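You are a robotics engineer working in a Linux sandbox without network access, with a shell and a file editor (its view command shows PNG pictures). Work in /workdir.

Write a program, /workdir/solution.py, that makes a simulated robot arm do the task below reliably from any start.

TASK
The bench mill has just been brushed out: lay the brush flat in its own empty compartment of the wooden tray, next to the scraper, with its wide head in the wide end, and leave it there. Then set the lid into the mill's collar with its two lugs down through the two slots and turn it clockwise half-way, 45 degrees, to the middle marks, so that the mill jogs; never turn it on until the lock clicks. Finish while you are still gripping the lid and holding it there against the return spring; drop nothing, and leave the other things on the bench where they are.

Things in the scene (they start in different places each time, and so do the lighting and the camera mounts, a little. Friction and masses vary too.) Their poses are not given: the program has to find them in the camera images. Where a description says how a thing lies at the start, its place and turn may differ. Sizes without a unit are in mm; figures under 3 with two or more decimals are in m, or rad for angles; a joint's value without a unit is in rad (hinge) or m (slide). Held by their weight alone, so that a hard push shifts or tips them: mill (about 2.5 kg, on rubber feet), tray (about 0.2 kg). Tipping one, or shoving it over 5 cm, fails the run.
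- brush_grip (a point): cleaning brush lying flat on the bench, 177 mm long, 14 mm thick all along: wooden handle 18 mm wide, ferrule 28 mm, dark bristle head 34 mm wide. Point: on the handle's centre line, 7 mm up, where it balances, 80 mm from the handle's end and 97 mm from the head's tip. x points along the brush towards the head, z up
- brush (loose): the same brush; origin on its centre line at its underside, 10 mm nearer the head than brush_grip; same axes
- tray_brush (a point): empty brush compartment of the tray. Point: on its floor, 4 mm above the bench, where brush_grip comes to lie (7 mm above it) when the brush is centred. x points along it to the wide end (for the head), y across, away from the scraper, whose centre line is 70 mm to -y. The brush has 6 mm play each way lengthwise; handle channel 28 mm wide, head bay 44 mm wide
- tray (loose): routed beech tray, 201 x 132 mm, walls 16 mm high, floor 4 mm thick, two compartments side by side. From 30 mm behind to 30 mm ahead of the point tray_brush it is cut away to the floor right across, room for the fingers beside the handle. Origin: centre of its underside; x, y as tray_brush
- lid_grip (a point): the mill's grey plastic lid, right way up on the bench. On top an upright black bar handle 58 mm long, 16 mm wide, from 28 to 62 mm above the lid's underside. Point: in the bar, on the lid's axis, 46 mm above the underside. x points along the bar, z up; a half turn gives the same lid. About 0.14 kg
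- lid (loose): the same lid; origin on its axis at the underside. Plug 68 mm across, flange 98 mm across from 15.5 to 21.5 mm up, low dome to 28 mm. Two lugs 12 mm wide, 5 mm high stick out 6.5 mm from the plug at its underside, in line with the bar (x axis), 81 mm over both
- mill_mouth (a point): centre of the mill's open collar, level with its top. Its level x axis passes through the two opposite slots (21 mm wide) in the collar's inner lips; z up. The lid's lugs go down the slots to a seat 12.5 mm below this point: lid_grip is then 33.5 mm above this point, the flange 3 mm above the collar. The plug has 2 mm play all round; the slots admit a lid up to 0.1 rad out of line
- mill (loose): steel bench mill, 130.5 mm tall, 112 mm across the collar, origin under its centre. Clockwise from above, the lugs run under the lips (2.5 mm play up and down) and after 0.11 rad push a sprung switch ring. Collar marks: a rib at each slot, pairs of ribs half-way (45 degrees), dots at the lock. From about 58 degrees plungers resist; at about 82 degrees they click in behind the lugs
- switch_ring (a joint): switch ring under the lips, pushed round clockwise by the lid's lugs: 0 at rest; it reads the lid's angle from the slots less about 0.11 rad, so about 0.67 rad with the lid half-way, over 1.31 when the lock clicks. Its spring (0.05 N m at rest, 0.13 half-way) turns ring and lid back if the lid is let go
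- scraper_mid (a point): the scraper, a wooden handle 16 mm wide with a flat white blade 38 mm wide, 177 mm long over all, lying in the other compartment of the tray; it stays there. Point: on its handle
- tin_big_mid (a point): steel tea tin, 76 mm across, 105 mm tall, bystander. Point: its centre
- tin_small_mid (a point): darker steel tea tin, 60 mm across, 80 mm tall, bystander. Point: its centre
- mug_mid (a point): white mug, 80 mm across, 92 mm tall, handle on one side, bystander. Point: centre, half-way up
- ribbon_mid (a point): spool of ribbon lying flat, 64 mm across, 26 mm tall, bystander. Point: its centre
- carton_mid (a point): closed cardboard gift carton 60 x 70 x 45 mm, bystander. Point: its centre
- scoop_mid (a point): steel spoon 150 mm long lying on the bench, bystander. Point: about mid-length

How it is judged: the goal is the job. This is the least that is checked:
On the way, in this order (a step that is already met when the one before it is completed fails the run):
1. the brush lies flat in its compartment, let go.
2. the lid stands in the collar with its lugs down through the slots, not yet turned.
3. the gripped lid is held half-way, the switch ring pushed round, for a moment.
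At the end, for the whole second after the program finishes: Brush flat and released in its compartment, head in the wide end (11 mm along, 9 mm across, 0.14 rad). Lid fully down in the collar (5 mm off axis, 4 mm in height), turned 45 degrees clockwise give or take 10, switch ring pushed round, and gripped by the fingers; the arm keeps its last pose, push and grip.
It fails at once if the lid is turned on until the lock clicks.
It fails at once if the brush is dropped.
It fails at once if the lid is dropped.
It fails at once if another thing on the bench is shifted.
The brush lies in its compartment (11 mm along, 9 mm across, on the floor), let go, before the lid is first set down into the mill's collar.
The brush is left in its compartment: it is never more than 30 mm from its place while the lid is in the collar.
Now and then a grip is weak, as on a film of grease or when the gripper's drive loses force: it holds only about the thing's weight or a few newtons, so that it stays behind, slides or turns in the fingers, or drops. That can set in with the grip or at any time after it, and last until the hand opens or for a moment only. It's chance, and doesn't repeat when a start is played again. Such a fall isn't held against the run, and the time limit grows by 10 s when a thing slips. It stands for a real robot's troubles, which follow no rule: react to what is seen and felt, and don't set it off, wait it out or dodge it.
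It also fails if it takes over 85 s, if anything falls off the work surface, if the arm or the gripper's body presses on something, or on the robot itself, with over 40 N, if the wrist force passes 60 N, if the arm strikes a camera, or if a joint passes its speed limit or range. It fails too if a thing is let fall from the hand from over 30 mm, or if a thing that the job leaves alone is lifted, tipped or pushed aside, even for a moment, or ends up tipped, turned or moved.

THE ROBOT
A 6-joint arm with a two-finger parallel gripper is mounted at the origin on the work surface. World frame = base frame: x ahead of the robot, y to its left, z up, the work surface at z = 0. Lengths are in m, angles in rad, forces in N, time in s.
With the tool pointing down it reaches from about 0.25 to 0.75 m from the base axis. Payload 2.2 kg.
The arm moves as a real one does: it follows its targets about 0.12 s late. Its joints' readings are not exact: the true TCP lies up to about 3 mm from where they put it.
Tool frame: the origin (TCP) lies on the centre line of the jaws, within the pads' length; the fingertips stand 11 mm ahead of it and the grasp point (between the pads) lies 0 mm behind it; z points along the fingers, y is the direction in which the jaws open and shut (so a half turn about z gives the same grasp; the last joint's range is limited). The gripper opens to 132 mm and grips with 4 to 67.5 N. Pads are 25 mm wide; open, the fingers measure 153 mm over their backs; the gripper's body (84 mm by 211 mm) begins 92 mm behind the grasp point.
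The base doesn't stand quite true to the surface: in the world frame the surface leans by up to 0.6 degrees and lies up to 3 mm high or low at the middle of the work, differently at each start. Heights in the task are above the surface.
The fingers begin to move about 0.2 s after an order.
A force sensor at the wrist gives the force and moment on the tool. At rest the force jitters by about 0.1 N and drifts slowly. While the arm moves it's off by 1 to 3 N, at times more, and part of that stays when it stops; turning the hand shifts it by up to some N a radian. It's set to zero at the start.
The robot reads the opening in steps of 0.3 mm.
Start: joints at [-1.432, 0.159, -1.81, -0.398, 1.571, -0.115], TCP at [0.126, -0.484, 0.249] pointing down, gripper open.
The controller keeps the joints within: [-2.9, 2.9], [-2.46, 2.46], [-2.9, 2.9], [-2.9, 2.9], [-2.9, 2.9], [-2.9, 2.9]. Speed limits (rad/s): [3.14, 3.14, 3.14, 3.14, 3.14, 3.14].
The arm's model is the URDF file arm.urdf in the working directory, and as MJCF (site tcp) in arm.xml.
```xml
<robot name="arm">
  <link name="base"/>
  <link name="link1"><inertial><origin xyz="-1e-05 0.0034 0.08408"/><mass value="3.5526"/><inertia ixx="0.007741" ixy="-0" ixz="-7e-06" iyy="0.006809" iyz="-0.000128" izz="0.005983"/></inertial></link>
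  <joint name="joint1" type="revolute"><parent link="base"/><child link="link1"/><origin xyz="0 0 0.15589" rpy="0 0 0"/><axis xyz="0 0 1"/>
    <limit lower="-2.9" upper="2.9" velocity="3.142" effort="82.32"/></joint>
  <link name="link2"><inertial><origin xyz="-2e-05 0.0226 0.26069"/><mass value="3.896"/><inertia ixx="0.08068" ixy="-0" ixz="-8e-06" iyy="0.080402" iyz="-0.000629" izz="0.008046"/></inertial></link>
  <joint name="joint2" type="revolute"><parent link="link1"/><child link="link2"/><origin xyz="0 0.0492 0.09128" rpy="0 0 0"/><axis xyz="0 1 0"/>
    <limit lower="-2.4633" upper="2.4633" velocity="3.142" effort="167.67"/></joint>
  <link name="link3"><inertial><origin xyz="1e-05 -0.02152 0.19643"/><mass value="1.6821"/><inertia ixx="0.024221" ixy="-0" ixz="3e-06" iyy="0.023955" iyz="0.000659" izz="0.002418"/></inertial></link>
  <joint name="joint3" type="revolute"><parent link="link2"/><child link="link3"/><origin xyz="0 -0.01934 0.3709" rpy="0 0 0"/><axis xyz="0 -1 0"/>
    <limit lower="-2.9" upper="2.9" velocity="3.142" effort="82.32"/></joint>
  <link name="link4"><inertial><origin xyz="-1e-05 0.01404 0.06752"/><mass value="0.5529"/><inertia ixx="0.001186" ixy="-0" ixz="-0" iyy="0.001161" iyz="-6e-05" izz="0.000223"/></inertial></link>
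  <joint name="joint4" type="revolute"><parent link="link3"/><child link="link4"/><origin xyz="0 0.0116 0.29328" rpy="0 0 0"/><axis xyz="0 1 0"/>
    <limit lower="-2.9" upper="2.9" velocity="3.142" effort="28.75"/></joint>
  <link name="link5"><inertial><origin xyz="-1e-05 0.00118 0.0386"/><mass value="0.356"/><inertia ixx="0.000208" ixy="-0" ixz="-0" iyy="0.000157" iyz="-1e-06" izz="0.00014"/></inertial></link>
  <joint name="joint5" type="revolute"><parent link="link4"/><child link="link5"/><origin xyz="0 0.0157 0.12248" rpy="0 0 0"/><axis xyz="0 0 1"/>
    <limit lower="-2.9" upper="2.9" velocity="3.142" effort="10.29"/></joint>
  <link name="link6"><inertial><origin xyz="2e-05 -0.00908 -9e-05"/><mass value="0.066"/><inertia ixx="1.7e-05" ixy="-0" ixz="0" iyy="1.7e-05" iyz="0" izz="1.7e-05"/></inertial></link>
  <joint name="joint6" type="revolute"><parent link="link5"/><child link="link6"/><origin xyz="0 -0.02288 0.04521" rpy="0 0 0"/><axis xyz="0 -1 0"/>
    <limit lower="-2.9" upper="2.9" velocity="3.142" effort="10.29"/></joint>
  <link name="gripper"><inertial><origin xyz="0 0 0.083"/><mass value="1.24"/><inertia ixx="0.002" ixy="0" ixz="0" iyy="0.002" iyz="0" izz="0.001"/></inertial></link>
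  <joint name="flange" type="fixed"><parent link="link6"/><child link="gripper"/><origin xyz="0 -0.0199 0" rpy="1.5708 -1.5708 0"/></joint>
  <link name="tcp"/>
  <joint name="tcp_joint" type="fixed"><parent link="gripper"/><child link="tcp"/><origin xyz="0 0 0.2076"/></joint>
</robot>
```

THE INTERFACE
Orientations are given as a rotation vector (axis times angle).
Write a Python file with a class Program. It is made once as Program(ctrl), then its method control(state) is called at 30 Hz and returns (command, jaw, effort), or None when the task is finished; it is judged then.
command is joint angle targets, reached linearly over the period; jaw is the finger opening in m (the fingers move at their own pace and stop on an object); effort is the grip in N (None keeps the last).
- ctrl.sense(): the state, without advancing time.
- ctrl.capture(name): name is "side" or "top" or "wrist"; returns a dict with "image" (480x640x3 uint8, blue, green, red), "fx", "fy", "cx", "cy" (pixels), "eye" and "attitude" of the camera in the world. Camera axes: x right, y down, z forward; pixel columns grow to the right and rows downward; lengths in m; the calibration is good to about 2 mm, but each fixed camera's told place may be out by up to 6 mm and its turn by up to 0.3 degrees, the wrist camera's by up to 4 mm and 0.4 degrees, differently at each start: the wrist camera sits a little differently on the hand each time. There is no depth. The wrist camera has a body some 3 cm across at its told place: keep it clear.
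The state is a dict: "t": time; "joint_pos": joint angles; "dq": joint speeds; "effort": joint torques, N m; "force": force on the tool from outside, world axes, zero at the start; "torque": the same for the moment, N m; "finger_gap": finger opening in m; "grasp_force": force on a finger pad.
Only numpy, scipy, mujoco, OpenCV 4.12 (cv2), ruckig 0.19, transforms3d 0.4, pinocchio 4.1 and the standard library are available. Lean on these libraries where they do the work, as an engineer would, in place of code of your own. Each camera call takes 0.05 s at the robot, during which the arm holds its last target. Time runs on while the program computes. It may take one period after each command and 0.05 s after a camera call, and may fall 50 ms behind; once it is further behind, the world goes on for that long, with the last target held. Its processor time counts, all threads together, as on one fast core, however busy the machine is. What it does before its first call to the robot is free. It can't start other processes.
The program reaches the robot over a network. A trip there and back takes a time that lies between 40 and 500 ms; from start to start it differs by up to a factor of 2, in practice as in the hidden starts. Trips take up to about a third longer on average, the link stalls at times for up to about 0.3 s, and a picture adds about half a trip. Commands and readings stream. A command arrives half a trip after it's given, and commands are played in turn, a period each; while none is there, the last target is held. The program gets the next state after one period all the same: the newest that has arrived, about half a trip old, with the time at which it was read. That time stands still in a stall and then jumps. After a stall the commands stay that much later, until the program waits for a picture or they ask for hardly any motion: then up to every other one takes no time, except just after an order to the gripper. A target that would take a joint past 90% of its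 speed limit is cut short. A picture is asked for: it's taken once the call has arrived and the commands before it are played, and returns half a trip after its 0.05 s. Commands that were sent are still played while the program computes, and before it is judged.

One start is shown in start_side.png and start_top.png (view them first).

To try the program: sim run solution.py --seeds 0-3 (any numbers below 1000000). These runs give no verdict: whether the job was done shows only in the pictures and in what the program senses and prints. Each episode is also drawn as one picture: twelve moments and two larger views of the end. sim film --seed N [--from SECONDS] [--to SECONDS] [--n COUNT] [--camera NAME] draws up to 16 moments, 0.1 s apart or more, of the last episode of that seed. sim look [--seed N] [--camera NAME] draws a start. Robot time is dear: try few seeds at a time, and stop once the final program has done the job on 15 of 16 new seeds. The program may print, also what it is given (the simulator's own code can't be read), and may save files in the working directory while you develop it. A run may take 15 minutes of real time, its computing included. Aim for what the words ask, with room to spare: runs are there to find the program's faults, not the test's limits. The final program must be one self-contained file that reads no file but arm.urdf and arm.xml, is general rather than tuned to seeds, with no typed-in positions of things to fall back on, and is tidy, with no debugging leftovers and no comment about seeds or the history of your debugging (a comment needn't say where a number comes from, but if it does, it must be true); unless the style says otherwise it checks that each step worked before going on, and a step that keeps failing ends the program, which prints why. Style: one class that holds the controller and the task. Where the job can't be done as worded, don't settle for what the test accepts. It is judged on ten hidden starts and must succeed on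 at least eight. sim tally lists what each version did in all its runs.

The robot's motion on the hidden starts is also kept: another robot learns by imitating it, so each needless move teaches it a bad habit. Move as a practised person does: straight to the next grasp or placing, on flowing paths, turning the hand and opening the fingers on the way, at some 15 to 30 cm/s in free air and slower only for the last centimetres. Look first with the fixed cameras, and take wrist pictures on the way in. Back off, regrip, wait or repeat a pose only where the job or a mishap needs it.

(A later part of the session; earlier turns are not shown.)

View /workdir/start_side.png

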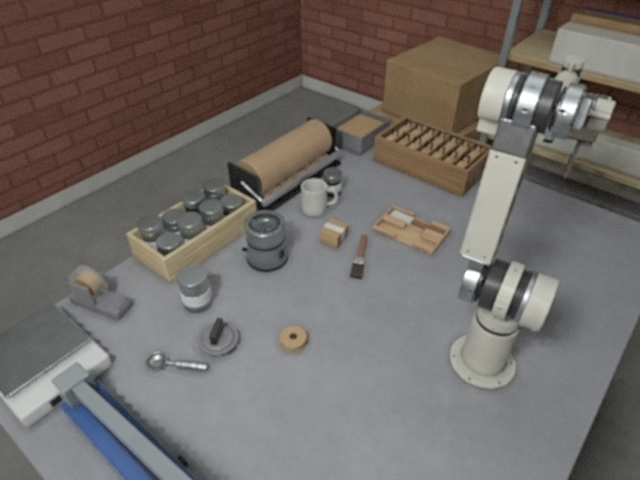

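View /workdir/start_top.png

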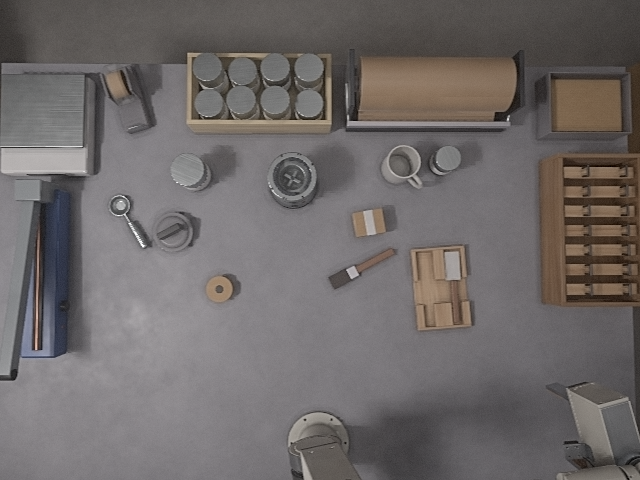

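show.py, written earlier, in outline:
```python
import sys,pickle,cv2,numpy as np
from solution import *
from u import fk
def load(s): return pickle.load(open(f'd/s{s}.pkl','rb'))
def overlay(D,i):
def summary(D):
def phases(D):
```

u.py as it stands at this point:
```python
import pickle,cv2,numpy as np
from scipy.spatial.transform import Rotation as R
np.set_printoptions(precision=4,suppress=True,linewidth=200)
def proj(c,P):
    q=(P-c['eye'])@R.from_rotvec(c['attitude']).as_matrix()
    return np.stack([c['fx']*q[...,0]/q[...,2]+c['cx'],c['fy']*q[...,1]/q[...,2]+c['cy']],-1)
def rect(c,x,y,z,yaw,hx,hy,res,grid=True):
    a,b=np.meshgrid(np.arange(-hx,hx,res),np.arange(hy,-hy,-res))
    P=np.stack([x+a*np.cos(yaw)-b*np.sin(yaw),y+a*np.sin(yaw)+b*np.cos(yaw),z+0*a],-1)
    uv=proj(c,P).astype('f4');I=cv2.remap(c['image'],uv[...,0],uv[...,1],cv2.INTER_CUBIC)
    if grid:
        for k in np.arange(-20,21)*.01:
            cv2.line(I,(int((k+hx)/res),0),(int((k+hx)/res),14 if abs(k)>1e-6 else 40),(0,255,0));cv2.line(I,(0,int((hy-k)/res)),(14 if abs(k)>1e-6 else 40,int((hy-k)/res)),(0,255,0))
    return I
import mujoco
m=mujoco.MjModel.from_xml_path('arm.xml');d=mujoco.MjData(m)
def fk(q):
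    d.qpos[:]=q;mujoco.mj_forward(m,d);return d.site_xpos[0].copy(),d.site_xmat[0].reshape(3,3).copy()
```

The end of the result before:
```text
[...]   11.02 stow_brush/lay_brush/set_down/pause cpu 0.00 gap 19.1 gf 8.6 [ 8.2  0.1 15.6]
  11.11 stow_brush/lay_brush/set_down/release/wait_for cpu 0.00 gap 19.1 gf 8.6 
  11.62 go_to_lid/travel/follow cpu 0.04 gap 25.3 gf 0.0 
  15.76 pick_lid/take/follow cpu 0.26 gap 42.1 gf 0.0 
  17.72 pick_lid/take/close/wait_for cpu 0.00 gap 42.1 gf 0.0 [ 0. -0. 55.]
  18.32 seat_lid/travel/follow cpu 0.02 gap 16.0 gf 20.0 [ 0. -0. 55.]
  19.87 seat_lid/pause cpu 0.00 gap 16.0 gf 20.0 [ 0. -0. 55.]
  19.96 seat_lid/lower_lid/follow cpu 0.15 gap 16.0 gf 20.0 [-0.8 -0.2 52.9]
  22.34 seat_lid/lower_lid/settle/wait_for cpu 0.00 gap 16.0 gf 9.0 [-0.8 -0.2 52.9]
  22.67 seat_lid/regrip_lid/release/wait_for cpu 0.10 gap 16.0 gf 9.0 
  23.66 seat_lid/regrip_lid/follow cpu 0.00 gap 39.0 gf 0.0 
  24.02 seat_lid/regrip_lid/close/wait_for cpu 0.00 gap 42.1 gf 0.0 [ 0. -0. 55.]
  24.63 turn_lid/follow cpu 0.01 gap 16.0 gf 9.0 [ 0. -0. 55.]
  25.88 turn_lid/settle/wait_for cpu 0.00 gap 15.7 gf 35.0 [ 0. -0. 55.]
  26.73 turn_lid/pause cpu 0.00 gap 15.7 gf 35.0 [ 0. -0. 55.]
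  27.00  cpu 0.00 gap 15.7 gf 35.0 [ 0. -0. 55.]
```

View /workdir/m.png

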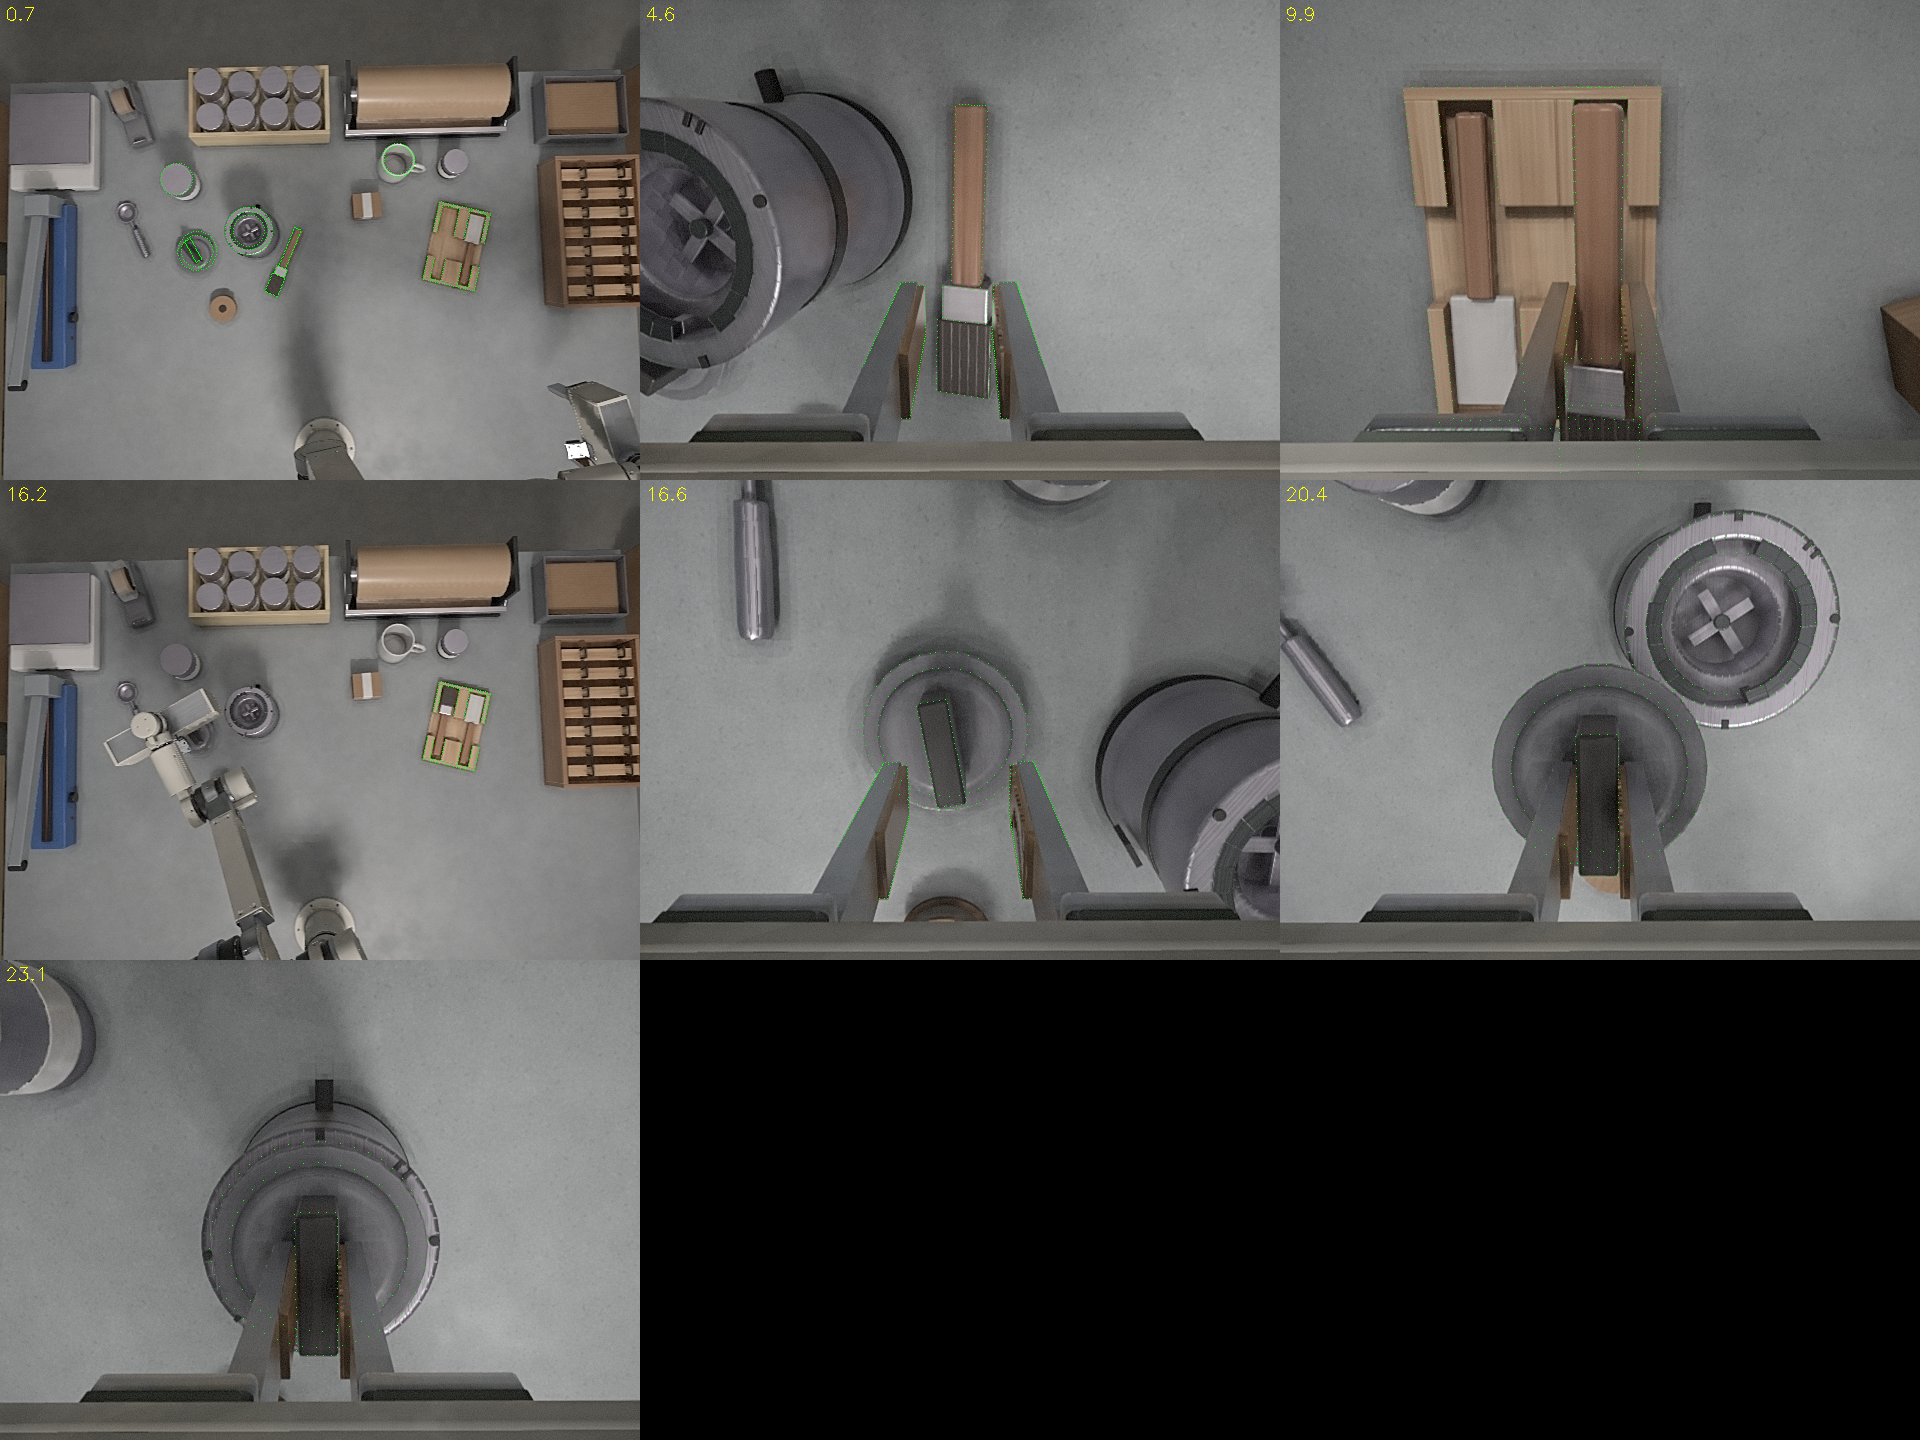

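```bash
cd /workdir; cat > t2.py <<'E'
from show import *
def big(D,i,crop,k,names=None):
    n,c,st=D['shots'][i];I=cv2.resize(c['image'],None,fx=k,fy=k,interpolation=cv2.INTER_CUBIC);v=make_view(c)
    for j,cam,ps,T,f,name,_ in D['fits']:
        if j==i and name!='fingers' and (names is None or name in names):
            v['camera']=cam
            for p in ps:
                for u in project(v,apply(T,p)): cv2.circle(I,tuple(np.rint((u+.5)*k-.5).astype(int)),1,(0,255,0),-1)
    x,y,w,h=crop;return I[y*k:(y+h)*k,x*k:(x+w)*k]
if __name__=='__main__':
  D=load(4);D1=load(1)
  cv2.imwrite('m.png',np.hstack([big(D1,2,(270,90,100,350),4),big(D,2,(275,90,100,350),4),big(D,3,(270,90,100,350),4,['brush'])]))
  trace(D,5.7,6.4,2);print();trace(D,10.8,12.2,2);print();trace(D,21,27,2)
E
python3 t2.py
```

View /workdir/m.png

```text
5.70 pick_brush/take/follow [469.9  82.5  18.5] [467.2  79.4  34.3] -25.7 [ 1.5 -0.7  0.4] [-25.2   6.7  -0.1] 28.1 0.0
5.78 sh/take/close/wait_for [469.9  82.5  18.5] [467.4  80.2  30.2] -25.7 [ 0.9 -0.5  0.3] [-25.9   6.5   0.5] 28.1 0.0
5.86 sh/take/close/wait_for [469.9  82.5  18.5] [467.4  81.   26.5] -25.7 [ 0.9 -0.9 -0.2] [-26.7   5.6   0.2] 28.1 0.0
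5.92 sh/take/close/wait_for [469.9  82.5  18.5] [467.2  81.5  23.5] -25.7 [ 0.7 -0.8 -0.6] [-25.    8.1   0.1] 28.1 0.0
5.99 sh/take/close/wait_for [469.9  82.5  18.5] [467.   82.2  20. ] -25.7 [ 0.9 -0.6 -0.5] [-24.8   9.4   1.1] 28.1 0.0
6.05 sh/take/close/wait_for [469.9  82.5  18.5] [467.6  82.5  18.5] -25.7 [-0.2 -0.3  1.7] [-27.   54.6   5. ] 28.1 1.4
6.11 sh/take/close/wait_for [469.9  82.5  18.5] [467.7  82.5  18.1] -25.7 [-22.   -4.   28.5] [-23.5 511.6  66.4] 28.1 14.5
6.17 sh/take/close/wait_for [469.9  82.5  18.5] [467.7  82.5  18.1] -25.8 [-22.   -4.1  28. ] [-27.7 515.8  66.2] 28.1 14.2
6.25 sh/take/close/wait_for [469.9  82.5  18.5] [467.8  81.6  17.9] -25.8 [-10.   -9.4  10.1] [-158.5  219.9   22.6] 24.8 6.4
6.33 ay_brush/travel/follow [469.9  82.5  19.5] [468.8  82.1  18.2] -25.7 [0.6 0.1 0.7] [-16.1  12.6   2.8] 18.8 19.4
6.38 ay_brush/travel/follow [469.9  82.5  22.3] [469.2  82.1  18.1] -25.7 [ 0.6 -1.   1.6] [-22.8  16.5   2.6] 18.8 19.5

10.81 _brush/set_down/follow [ 500.9 -310.7   24. ] [ 498.  -314.2   43.3] 165.5 [ 1.3  1.  -1.9] [ 5.8 -0.8  2.4] 19.1 8.6
10.88 _brush/set_down/follow [ 500.9 -310.7   22.2] [ 498.2 -313.7   38.4] 165.6 [ 0.6  1.9 -1.3] [7.2 1.  1.4] 19.1 8.6
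10.93 _brush/set_down/follow [ 500.9 -310.7   21.7] [ 498.9 -313.2   35.9] 165.7 [ 1.3  2.2 -0.9] [ 6.9 -1.1  1.5] 19.1 8.6
11.02 y_brush/set_down/pause [ 500.9 -310.7   21.6] [ 500.  -312.6   33.2] 165.8 [1.2 2.  0.2] [ 6.7 -1.1  1.7] 19.1 8.6
11.07 y_brush/set_down/pause [ 500.9 -310.7   21.6] [ 500.4 -312.2   31.1] 165.8 [0.9 2.5 0. ] [ 7.4 -1.9  1.3] 19.1 8.6
11.13 _down/release/wait_for [ 500.9 -310.7   21.6] [ 500.7 -311.7   28.8] 165.9 [1.  2.2 0.2] [ 8.2 -1.4  1.8] 19.1 8.6
11.22 _down/release/wait_for [ 500.9 -310.7   21.6] [ 500.9 -311.2   25.5] 166.0 [-0.5  3.3  4.4] [33.4 23.2  2.3] 19.1 8.6
11.28 _down/release/wait_for [ 500.9 -310.7   21.6] [ 501.6 -311.4   24.2] 166.0 [0.3 2.7 5.3] [25.2 15.3  1.9] 18.8 8.7
11.35 _down/release/wait_for [ 500.9 -310.7   21.6] [ 501.8 -311.2   23.1] 166.0 [0.8 3.  4.5] [31.3 -3.1  1.1] 18.6 8.8
11.40 _down/release/wait_for [ 500.9 -310.7   21.6] [ 501.8 -311.1   22.7] 166.1 [1.1 3.4 5. ] [30.4 -2.9  1.3] 18.3 8.8
11.48 _down/release/wait_for [ 500.9 -310.7   21.6] [ 501.8 -311.    22.5] 166.1 [1.4 3.2 5.1] [29.9 -4.9  0.4] 18.3 8.8
11.53 _down/release/wait_for [ 500.9 -310.7   21.6] [ 501.8 -311.    22.5] 166.1 [1.2 3.2 5.3] [30.8 -5.4  1.1] 18.3 8.8
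11.58 _down/release/wait_for [ 500.9 -310.7   21.6] [ 501.5 -310.9   22.2] 166.1 [ 0.6  1.6 -0.7] [5.2 2.7 1.1] 21.7 0.0
11.62 o_to_lid/travel/follow [ 500.9 -310.7   22. ] [ 501.1 -310.5   21.6] 166.1 [ 0.9  1.9 -0.6] [10.5 -0.7  1.5] 25.3 0.0
11.75 o_to_lid/travel/follow [ 500.9 -310.7   23.8] [ 500.7 -310.2   21. ] 166.1 [ 1.4  2.  -0.1] [ 7.9 -1.5  1.7] 27.9 0.0
11.82 o_to_lid/travel/follow [ 500.9 -310.7   27.5] [ 500.7 -310.2   21. ] 166.1 [ 1.4  1.8 -0.1] [ 8.3 -2.2  2. ] 27.9 0.0
11.87 o_to_lid/travel/follow [ 500.9 -310.7   32.3] [ 500.7 -310.2   21. ] 166.1 [1.4 1.9 0. ] [ 7.5 -2.   1.3] 27.9 0.0
11.93 o_to_lid/travel/follow [ 500.9 -310.7   38.6] [ 500.7 -310.2   21. ] 166.1 [1.3 1.9 0.1] [ 7.9 -3.   2. ] 28.1 0.0
12.01 o_to_lid/travel/follow [ 500.9 -310.7   47.5] [ 500.7 -310.2   21. ] 166.1 [1.4 1.8 0. ] [ 6.7 -2.4  1.6] 28.1 0.0
12.08 o_to_lid/travel/follow [ 500.9 -310.7   59.6] [ 500.6 -310.2   21. ] 166.1 [ 1.5  1.8 -0.1] [ 6.7 -2.5  2.1] 28.1 0.0
12.13 o_to_lid/travel/follow [ 500.9 -310.7   74.8] [ 500.6 -310.2   20.9] 166.1 [1.7 1.6 0.5] [ 5.1 -5.5  1.4] 28.1 0.0
12.18 o_to_lid/travel/follow [ 500.9 -310.6   91.8] [ 499.8 -309.5   20.5] 166.1 [ 1.1  2.4 -0.8] [ 8.4 -0.2  0.8] 28.1 0.0

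21.00 t_lid/lower_lid/follow [535.2 163.5 197.1] [489.2 220.7 214. ] -7.4 [-0.5  0.5 -1.3] [7.2 8.7 0.6] 16.0 9.0
21.11 t_lid/lower_lid/follow [535.6 163.1 193.8] [501.2 206.2 215.2] -7.3 [ 0.2  0.5 -1. ] [ 6.2 -0.8  0.6] 16.0 9.0
21.17 t_lid/lower_lid/follow [535.6 163.1 192.1] [509.  196.4 215.2] -7.2 [ 0.1 -0.  -1.2] [ 0.8 -3.   1.6] 16.0 9.0
21.23 t_lid/lower_lid/follow [535.6 163.1 190.6] [517.5 184.9 214.4] -7.2 [ 1.7 -0.4 -0.6] [ -6.4 -10.7   0.6] 16.0 9.0
21.29 t_lid/lower_lid/follow [535.6 163.1 189.1] [523.1 175.9 211.7] -7.3 [ 1.6 -1.4  0.2] [-12.7  -5.    1.2] 16.0 9.0
21.32 t_lid/lower_lid/follow [535.6 163.1 187.7] [525.2 172.8 210.2] -7.3 [ 2.3 -0.7 -0.1] [-12.5  -6.6   1.6] 16.0 9.0
21.43 t_lid/lower_lid/follow [535.6 163.1 186.2] [534.2 164.4 202.5] -7.2 [ 2.3 -1.1 -0.8] [ -8.9 -11.7   1.1] 16.0 9.0
21.51 t_lid/lower_lid/follow [535.6 163.1 184.7] [536.8 163.2 198.3] -7.2 [ 0.8  0.2 -1.1] [-3.4 -9.9  0.8] 16.0 9.0
21.57 t_lid/lower_lid/follow [535.6 163.1 183.3] [536.5 163.  195.1] -7.1 [ 0.5 -0.  -1.1] [ 0.  -2.4  0.8] 16.0 9.0
21.61 t_lid/lower_lid/follow [535.6 163.1 181.8] [536.2 162.9 193.3] -7.1 [ 1.  -0.7 -1.6] [-1.6 -2.3  0.8] 16.0 9.0
21.68 t_lid/lower_lid/follow [535.6 163.1 180.3] [536.  162.9 191.4] -7.1 [ 1.5 -0.  -0.8] [ 0.2 -2.6  1.2] 16.0 9.0
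21.76 t_lid/lower_lid/follow [535.6 163.1 178.9] [536.1 162.9 189.5] -7.1 [ 1.  -0.3 -1. ] [-0.3 -2.6  1.5] 16.0 9.0
21.84 t_lid/lower_lid/follow [535.6 163.1 177.4] [536.  162.9 187.5] -7.1 [ 0.8  0.2 -1.2] [ 1.2 -3.1  0.4] 16.0 9.0
21.91 t_lid/lower_lid/follow [535.6 163.1 175.9] [535.9 162.8 185.8] -7.1 [ 1.  -0.4 -0.9] [ 0.2 -3.1  0.7] 16.0 9.0
21.98 t_lid/lower_lid/follow [535.6 163.1 174.5] [535.8 162.8 184.2] -7.1 [ 1.2 -0.3 -0.5] [-0.4 -3.7  1.2] 16.0 9.0
22.01 t_lid/lower_lid/follow [535.6 163.1 173. ] [535.8 162.8 183.4] -7.1 [ 1.7  0.3 -0.8] [ 0.2 -4.2  1.1] 16.0 9.0
22.07 t_lid/lower_lid/follow [535.6 163.1 171.7] [535.8 162.8 181.9] -7.1 [ 1.5 -0.2 -0.8] [-0.3 -3.4  0.3] 16.0 9.0
22.12 t_lid/lower_lid/follow [535.6 163.1 170.7] [535.8 162.8 180.9] -7.1 [ 1.2 -0.1 -1.3] [-0.3 -3.5  0.6] 16.0 9.0
22.24 t_lid/lower_lid/follow [535.6 163.1 170.3] [535.7 162.7 178.1] -7.1 [ 1.7  0.1 -1.5] [ 0.4 -3.3 -0.8] 16.0 9.0
22.31 t_lid/lower_lid/follow [535.6 163.1 170.3] [535.7 162.7 176.6] -7.1 [ 1.8  0.  -1.7] [ 1.1 -3.2  1.5] 16.0 9.0
22.38 er_lid/settle/wait_for [535.6 163.1 170.3] [535.7 162.7 175.1] -7.1 [ 2.  -0.1 -1.3] [ 0.7 -3.2 -0. ] 16.0 9.0
22.43 er_lid/settle/wait_for [535.6 163.1 170.3] [535.7 162.7 173.8] -7.1 [ 1.6  0.5 -1.4] [-0.4 -4.1  0.6] 16.0 9.0
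22.48 er_lid/settle/wait_for [535.6 163.1 170.3] [535.7 162.7 172.9] -7.1 [ 1.1  0.2 -1.4] [ 0.4 -2.4  0.6] 16.0 9.0
22.54 er_lid/settle/wait_for [535.6 163.1 170.3] [535.6 162.7 171.6] -7.1 [ 1.5  0.1 -1.5] [-0.1 -3.3  0.3] 16.0 9.0
22.63 er_lid/settle/wait_for [535.6 163.1 170.3] [536.1 162.8 171.1] -7.1 [ 0.7 -0.7  2.6] [-14.9  21.9  -0. ] 16.0 9.0
23.09 p_lid/release/wait_for [535.6 163.1 170.3] [536.2 162.8 171.1] -7.1 [ 1.  -0.2  5. ] [-8.4 14.5 -0.7] 16.0 9.0
23.16 p_lid/release/wait_for [535.6 163.1 170.3] [536.2 162.8 171.1] -7.1 [ 1.1 -0.1  5.1] [-7.5 11.  -1. ] 16.0 9.0
23.24 p_lid/release/wait_for [535.6 163.1 170.3] [536.2 162.8 171.1] -7.1 [ 1.3 -0.2  5.3] [-7.7 10.2 -0.5] 16.0 9.0
23.31 p_lid/release/wait_for [535.6 163.1 170.3] [536.2 162.8 171.1] -7.1 [ 1.3 -0.   5.2] [-7.7 10.3  0.3] 16.0 9.0
23.38 p_lid/release/wait_for [535.6 163.1 170.3] [536.2 162.8 171.1] -7.1 [ 1.2 -0.1  5.3] [-7.  10.9  0.4] 16.0 9.0
23.41 p_lid/release/wait_for [535.6 163.1 170.3] [536.2 162.8 171.1] -7.1 [ 1.2 -0.1  5.2] [-8.3 10.2  0.1] 16.0 9.0
23.48 p_lid/release/wait_for [535.6 163.1 170.3] [536.2 162.8 171.1] -7.1 [ 1.1 -0.1  5.3] [-7.9 10.8 -0.8] 16.0 9.0
23.57 p_lid/release/wait_for [535.6 163.1 170.3] [535.7 162.7 170.1] -7.1 [ 1.5 -0.4 -0.5] [ 0.3 -3.9  0.8] 25.5 0.0
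23.63 p_lid/release/wait_for [535.6 163.1 170.3] [535.3 162.7 169.4] -7.1 [ 1.2 -0.2 -0.7] [ 0.5 -2.8  1.2] 36.6 0.0
23.66 _lid/regrip_lid/follow [535.8 163.  170.6] [535.3 162.7 169.2] -7.1 [ 1.  -0.5 -0.3] [-1.3 -3.2  0.9] 39.0 0.0
23.74 _lid/regrip_lid/follow [536.5 163.  172. ] [535.2 162.7 169.1] -7.1 [ 1.  -0.3 -0.2] [-0.3 -2.8  0.8] 41.5 0.0
23.83 _lid/regrip_lid/follow [537.8 163.  174.2] [535.2 162.7 169.1] -7.1 [ 1.1 -0.4  0. ] [-0.7 -3.7  1.4] 41.8 0.0
23.91 _lid/regrip_lid/follow [538.6 163.  175.8] [535.2 162.7 169.1] -7.1 [ 1.1 -0.3 -0. ] [ 0.3 -3.2  0.4] 42.1 0.0
23.96 _lid/regrip_lid/follow [538.8 163.  176.2] [535.2 162.7 169.1] -7.1 [ 1.  -0.4 -0.1] [ 0.  -3.9  0.9] 42.1 0.0
24.02 rip_lid/close/wait_for [538.9 163.  176.2] [535.2 162.7 169.1] -7.1 [ 1.1 -0.3 -0.1] [-0.4 -3.2  1.2] 42.1 0.0
24.09 rip_lid/close/wait_for [538.9 163.  176.2] [535.2 162.7 169.1] -7.1 [ 0.9 -0.3  0. ] [-0.1 -2.9  1.5] 42.1 0.0
24.16 rip_lid/close/wait_for [538.9 163.  176.2] [534.3 162.5 168.5] -7.1 [ 1.6 -0.1 -0.7] [ 0.2 -1.7  1.7] 42.1 0.0
24.22 rip_lid/close/wait_for [538.9 163.  176.2] [533.9 162.4 169. ] -7.1 [ 0.9 -0.2 -1. ] [-1.1  0.2  1.7] 42.1 0.0
24.29 rip_lid/close/wait_for [538.9 163.  176.2] [536.1 162.8 172.1] -7.0 [ 1.4 -0.5  0.4] [ 0.9 -6.9  0.8] 42.1 0.0
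24.34 rip_lid/close/wait_for [538.9 163.  176.2] [537.5 163.1 173.9] -7.0 [ 1.6 -0.5  0. ] [ 0.4 -7.3  1.3] 42.1 0.0
24.39 rip_lid/close/wait_for [538.9 163.  176.2] [538.1 163.2 174.7] -7.0 [1.3 0.1 0. ] [ 2.3 -6.6  1.1] 42.1 0.0
24.50 rip_lid/close/wait_for [538.9 163.  176.2] [538.1 163.2 174.9] -7.0 [ 1.3 -0.  -0.3] [ 0.7 -4.3  0.7] 40.0 0.0
24.56 rip_lid/close/wait_for [538.9 163.  176.2] [538.1 163.2 174.9] -7.0 [ 1.2  0.  -0.3] [ 0.4 -4.6  0.3] 28.6 0.0
24.63 turn_lid/follow [538.9 163.  176.2] [538.2 163.3 175.1] -7.0 [ 1.1  0.3 -1.2] [ 5.5 -2.1  0.8] 16.0 9.0
24.69 turn_lid/follow [538.9 163.  176.3] [538.3 163.3 175.1] -7.0 [ 1.6  0.4 -1.4] [ 1.3 -4.7  0.6] 16.0 9.0
24.77 turn_lid/follow [538.9 163.  176.6] [538.3 163.3 175.1] -7.0 [ 1.6  0.  -1.2] [ 2.1 -3.4  0.4] 16.0 9.0
24.82 turn_lid/follow [538.9 163.  176.9] [538.3 163.3 175.1] -7.0 [ 1.6 -0.2 -1. ] [-2.  -7.2  1. ] 16.0 9.0
24.88 turn_lid/follow [538.9 163.  177.1] [538.2 163.4 175.1] -7.0 [ 1.4 -0.4 -1.5] [-0.1 -5.1  0.7] 16.0 9.0
24.97 turn_lid/follow [538.9 163.  177.2] [538.4 163.5 175.3] -7.0 [ 1.3 -0.4 -1.4] [-0.5 -5.5  0.5] 15.7 35.0
25.02 turn_lid/follow [538.9 163.  177.2] [538.4 163.5 175.4] -7.0 [ 1.3 -0.2 -1.3] [ 0.  -4.1  1.2] 15.7 35.0
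25.10 turn_lid/follow [538.9 163.  177.2] [538.5 163.5 175.4] -7.7 [ 1.7 -0.8 -1.3] [-0.6 -4.3  1.4] 15.7 35.0
25.17 turn_lid/follow [538.9 163.  177.2] [538.6 163.5 175.5] -9.1 [ 1.1 -0.2 -1.1] [-0.8 -6.9  0.9] 15.7 35.0
25.24 turn_lid/follow [538.9 163.  177.2] [538.4 163.4 175.5] -11.8 [ 0.7 -1.  -0.9] [-39.4  10.9   7.4] 15.7 35.0
25.30 turn_lid/follow [538.9 163.  177.2] [538.3 163.3 175.4] -14.2 [ 1.  -1.8 -1.8] [-61.1  -0.4   9.7] 15.7 35.0
25.36 turn_lid/follow [538.9 163.  177.2] [538.2 163.3 175.4] -16.7 [ 1.4 -2.2 -1.2] [-66.4   2.8   9.9] 15.7 35.0
25.42 turn_lid/follow [538.9 163.  177.2] [538.2 163.3 175.4] -19.4 [ 1.  -2.1 -1.8] [-70.2   5.6  10.5] 15.7 35.0
25.49 turn_lid/follow [538.9 163.  177.2] [538.1 163.3 175.3] -22.8 [-0.3 -3.4 -1.6] [-78.7  10.7  10.9] 15.7 35.0
25.57 turn_lid/follow [538.9 163.  177.2] [538.1 163.3 175.3] -26.6 [ 0.7 -4.  -1.7] [-83.4  18.9  11. ] 15.7 35.0
25.63 turn_lid/follow [538.9 163.  177.2] [538.  163.2 175.2] -29.3 [-0.5 -3.3 -2.1] [-86.6  22.   11.9] 15.7 35.0
25.70 turn_lid/follow [538.9 163.  177.2] [538.  163.2 175.2] -32.3 [-0.  -3.8 -1.1] [-89.1  29.7  12.4] 15.7 35.0
25.77 turn_lid/follow [538.9 163.  177.2] [537.9 163.2 175.2] -35.8 [-1.2 -4.  -0.5] [-91.9  37.9  13.3] 15.7 35.0
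25.84 turn_lid/follow [538.9 163.  177.2] [537.9 163.2 175.2] -38.8 [-1.1 -4.3 -1.4] [-94.2  39.5  14.3] 15.7 35.0
25.91 rn_lid/settle/wait_for [538.9 163.  177.2] [537.9 163.2 175.2] -41.9 [-0.6 -3.7 -0.3] [-96.9  46.1  15. ] 15.7 35.0
25.96 rn_lid/settle/wait_for [538.9 163.  177.2] [537.9 163.2 175.2] -44.1 [-0.5 -4.5  0.1] [-97.1  49.5  16. ] 15.7 35.0
25.98 rn_lid/settle/wait_for [538.9 163.  177.2] [537.9 163.2 175.2] -45.3 [-1.6 -3.3  0.5] [-94.7  53.   15.1] 15.7 35.0
26.11 rn_lid/settle/wait_for [538.9 163.  177.2] [537.9 163.2 175.2] -49.7 [-1.6 -3.6  1.2] [-93.5  57.1  15.9] 15.7 35.0
26.16 rn_lid/settle/wait_for [538.9 163.  177.2] [537.9 163.2 175.2] -50.7 [-1.4 -2.5  0.6] [-91.5  58.6  14.7] 15.7 35.0
26.23 rn_lid/settle/wait_for [538.9 163.  177.2] [537.9 163.2 175.2] -51.5 [-1.8 -3.1  0.2] [-89.9  58.9  16.6] 15.7 35.0
26.30 rn_lid/settle/wait_for [538.9 163.  177.2] [537.9 163.2 175.2] -51.7 [-1.7 -3.1 -0. ] [-90.2  58.   16.5] 15.7 35.0
26.38 rn_lid/settle/wait_for [538.9 163.  177.2] [537.9 163.2 175.2] -51.8 [-2.  -3.2 -0.1] [-89.6  58.   16.6] 15.7 35.0
26.44 rn_lid/settle/wait_for [538.9 163.  177.2] [537.9 163.2 175.2] -51.9 [-2.4 -2.5  0.4] [-69.8  72.7  15.6] 15.7 35.0
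26.51 rn_lid/settle/wait_for [538.9 163.  177.2] [537.9 163.  175.2] -51.9 [-2.7 -1.7 -1.4] [-53.1  74.5  14.2] 15.7 35.0
26.57 rn_lid/settle/wait_for [538.9 163.  177.2] [538.  162.9 175.5] -52.0 [-2.4 -2.1 -1.9] [-53.3  81.9  13.3] 15.7 35.0
26.61 rn_lid/settle/wait_for [538.9 163.  177.2] [538.  162.8 175.7] -52.0 [-2.5 -2.  -1.8] [-55.5  84.8  13.9] 15.7 35.0
26.68 rn_lid/settle/wait_for [538.9 163.  177.2] [538.1 162.8 175.9] -52.0 [-2.6 -2.  -2. ] [-57.6  87.7  14.4] 15.7 35.0
26.76 turn_lid/pause [538.9 163.  177.2] [538.1 162.7 176.2] -52.0 [-2.8 -2.1 -2.2] [-60.   88.4  14.5] 15.7 35.0
26.78 turn_lid/pause [538.9 163.  177.2] [538.1 162.7 176.2] -52.0 [-2.8 -2.2 -2.2] [-60.8  88.7  15. ] 15.7 35.0
26.89 turn_lid/pause [538.9 163.  177.2] [538.2 162.7 176.4] -52.0 [-3.  -1.9 -2. ] [-64.7  85.1  14.6] 15.7 35.0
26.93 turn_lid/pause [538.9 163.  177.2] [538.2 162.7 176.5] -52.0 [-3.  -2.  -2.1] [-65.1  85.4  15. ] 15.7 35.0
27.00  [538.9 163.  177.2] [538.2 162.7 176.5] -52.0 [-2.8 -2.1 -2.1] [-65.2  86.1  14.3] 15.7 35.0
```

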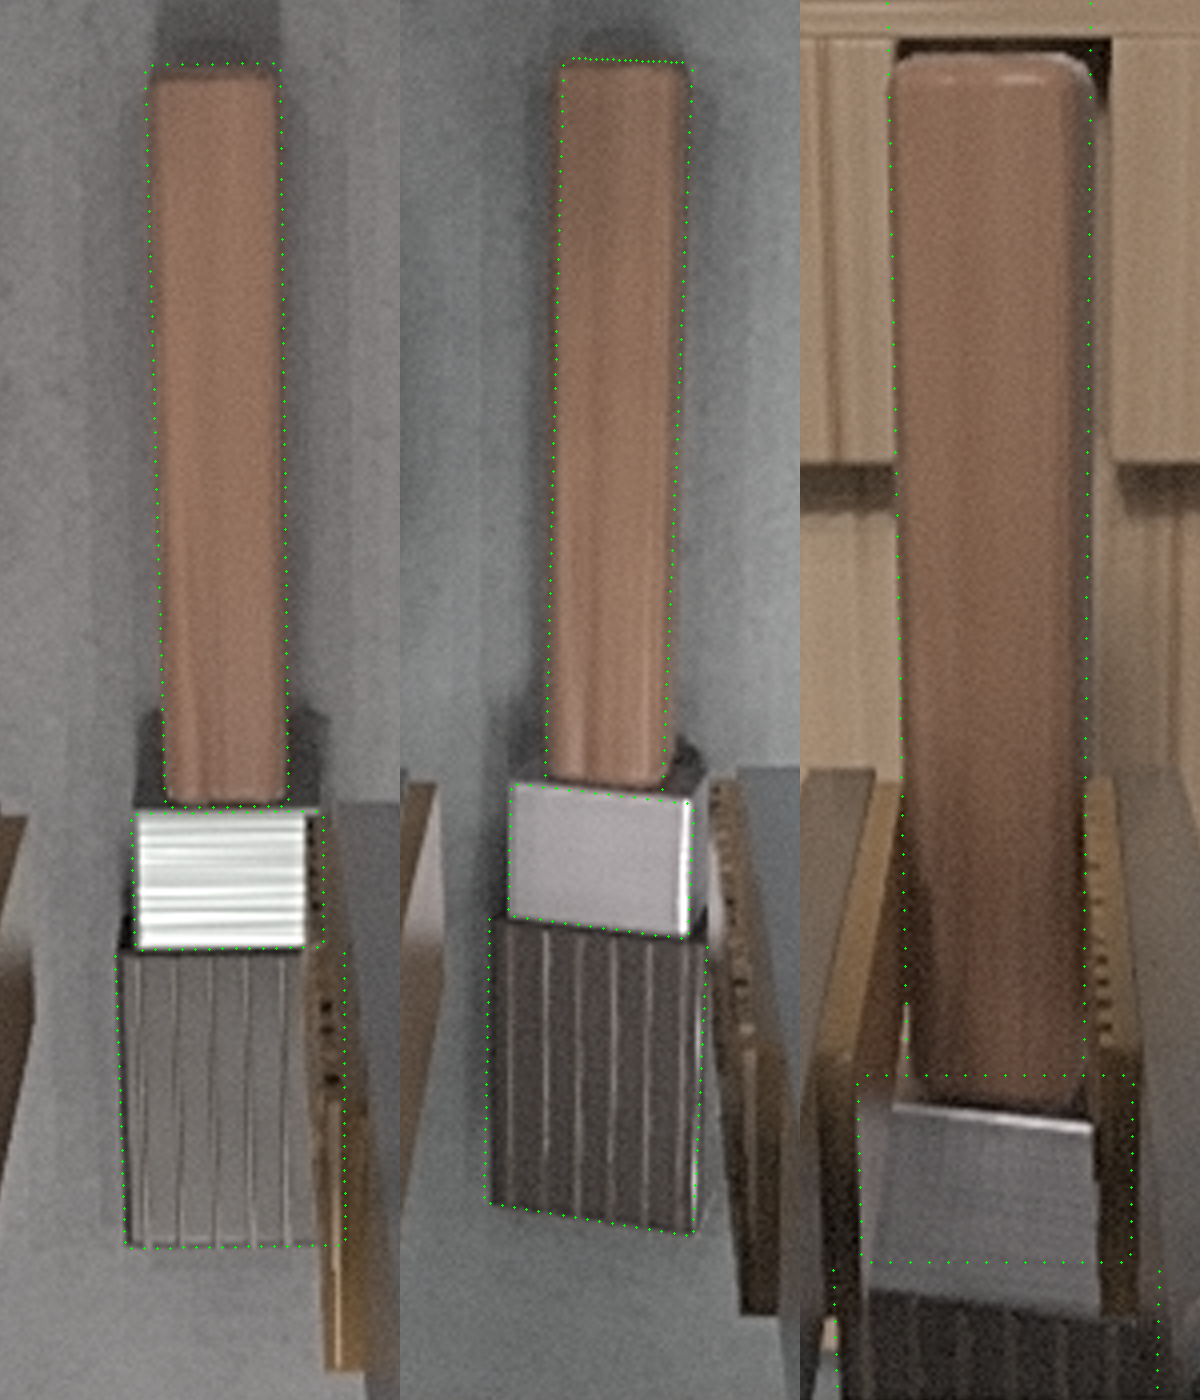

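```bash
cd /workdir; cat > t3.py <<'E'
from show import *
np.set_printoptions(precision=2)
import matplotlib
E
cat > t3.py <<'E'
from show import *
from u import fk
np.set_printoptions(precision=2)
def getv(D,i):
    f=[f for f in D['fits'] if f[0]==i and f[5]!='fingers'];v=make_view(D['shots'][i][1]);v['camera']=f[0][1];return v,f[0][3],D['shots'][i][1]['image']
rows=[]
for s,z in ((1,-.0007),(4,.0022)):
    D=load(s);v,T,I=getv(D,2);e=v['camera'][:3,3];p=T[:3,3]+[0,0,.014];p=e+(p-e)*(z+.014-e[2])/(p[2]-e[2]);T=pose(p-[0,0,.014],yaw_of(T))
    for nm in ('warm','fine'): print(s,nm,refine(v,(SHAPES if nm=='warm' else FINE_SHAPES)['brush'],T,[.003,.003,.004,0,0,.05])[0][:3,3]*1e3)
    X,Y=np.meshgrid(np.arange(-90,105,.1),np.arange(-20,20,.1));P=project(v,apply(T,np.dstack([X,Y,0*X+14])*MM));J=sample(I,P)
    for x in (-80,25,47,97): J[::4,round((x+90)*10)]=(0,255,0)
    for y in (-17,-14,-9,9,14,17): J[round((y+20)*10),::12]=(0,255,0)
    rows.append(J)
    C=sample(v['channels'],P)[150:250].mean(0);g=np.gradient(C,axis=0)*10
    for a,b in ((-84,-76),(22,28),(44,50),(94,100)):
        k=slice((a+90)*10,(b+90)*10);print('  ',a,[(round(X[0,k][f(g[k,c])],1),round(float(g[k,c][f(g[k,c])]),2)) for c in (0,1) for f in (np.argmax,np.argmin)])
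cv2.imwrite('m.png',np.vstack(rows))
E
python3 t3.py | sed 's/np.float64//g'
```

View /workdir/m.png

```text
1 warm [540.   -58.48  -4.01]
1 fine [540.13 -58.47  -4.68]
   -84 [((-77.9), 0.21), ((-83.0), -0.09), ((-79.1), 0.16), ((-83.9), 0.0)]
   22 [((25.0), 0.54), ((23.6), -0.32), ((27.7), -0.0), ((24.8), -0.27)]
   44 [((48.1), 0.34), ((46.7), -0.93), ((47.4), 0.08), ((48.8), -0.01)]
   94 [((97.0), 0.07), ((95.6), -0.09), ((95.5), -0.0), ((96.9), -0.02)]
4 warm [471.31  84.17   1.1 ]
4 fine [470.91  84.46   0.37]
   -84 [((-78.5), 0.21), ((-83.6), -0.09), ((-80.0), 0.21), ((-83.7), 0.0)]
   22 [((24.7), 0.48), ((23.2), -0.24), ((27.9), -0.0), ((24.4), -0.24)]
   44 [((48.3), 0.18), ((46.8), -0.6), ((47.0), 0.07), ((48.4), -0.01)]
   94 [((96.3), 0.26), ((94.5), -0.07), ((94.4), 0.0), ((96.2), -0.06)]
```

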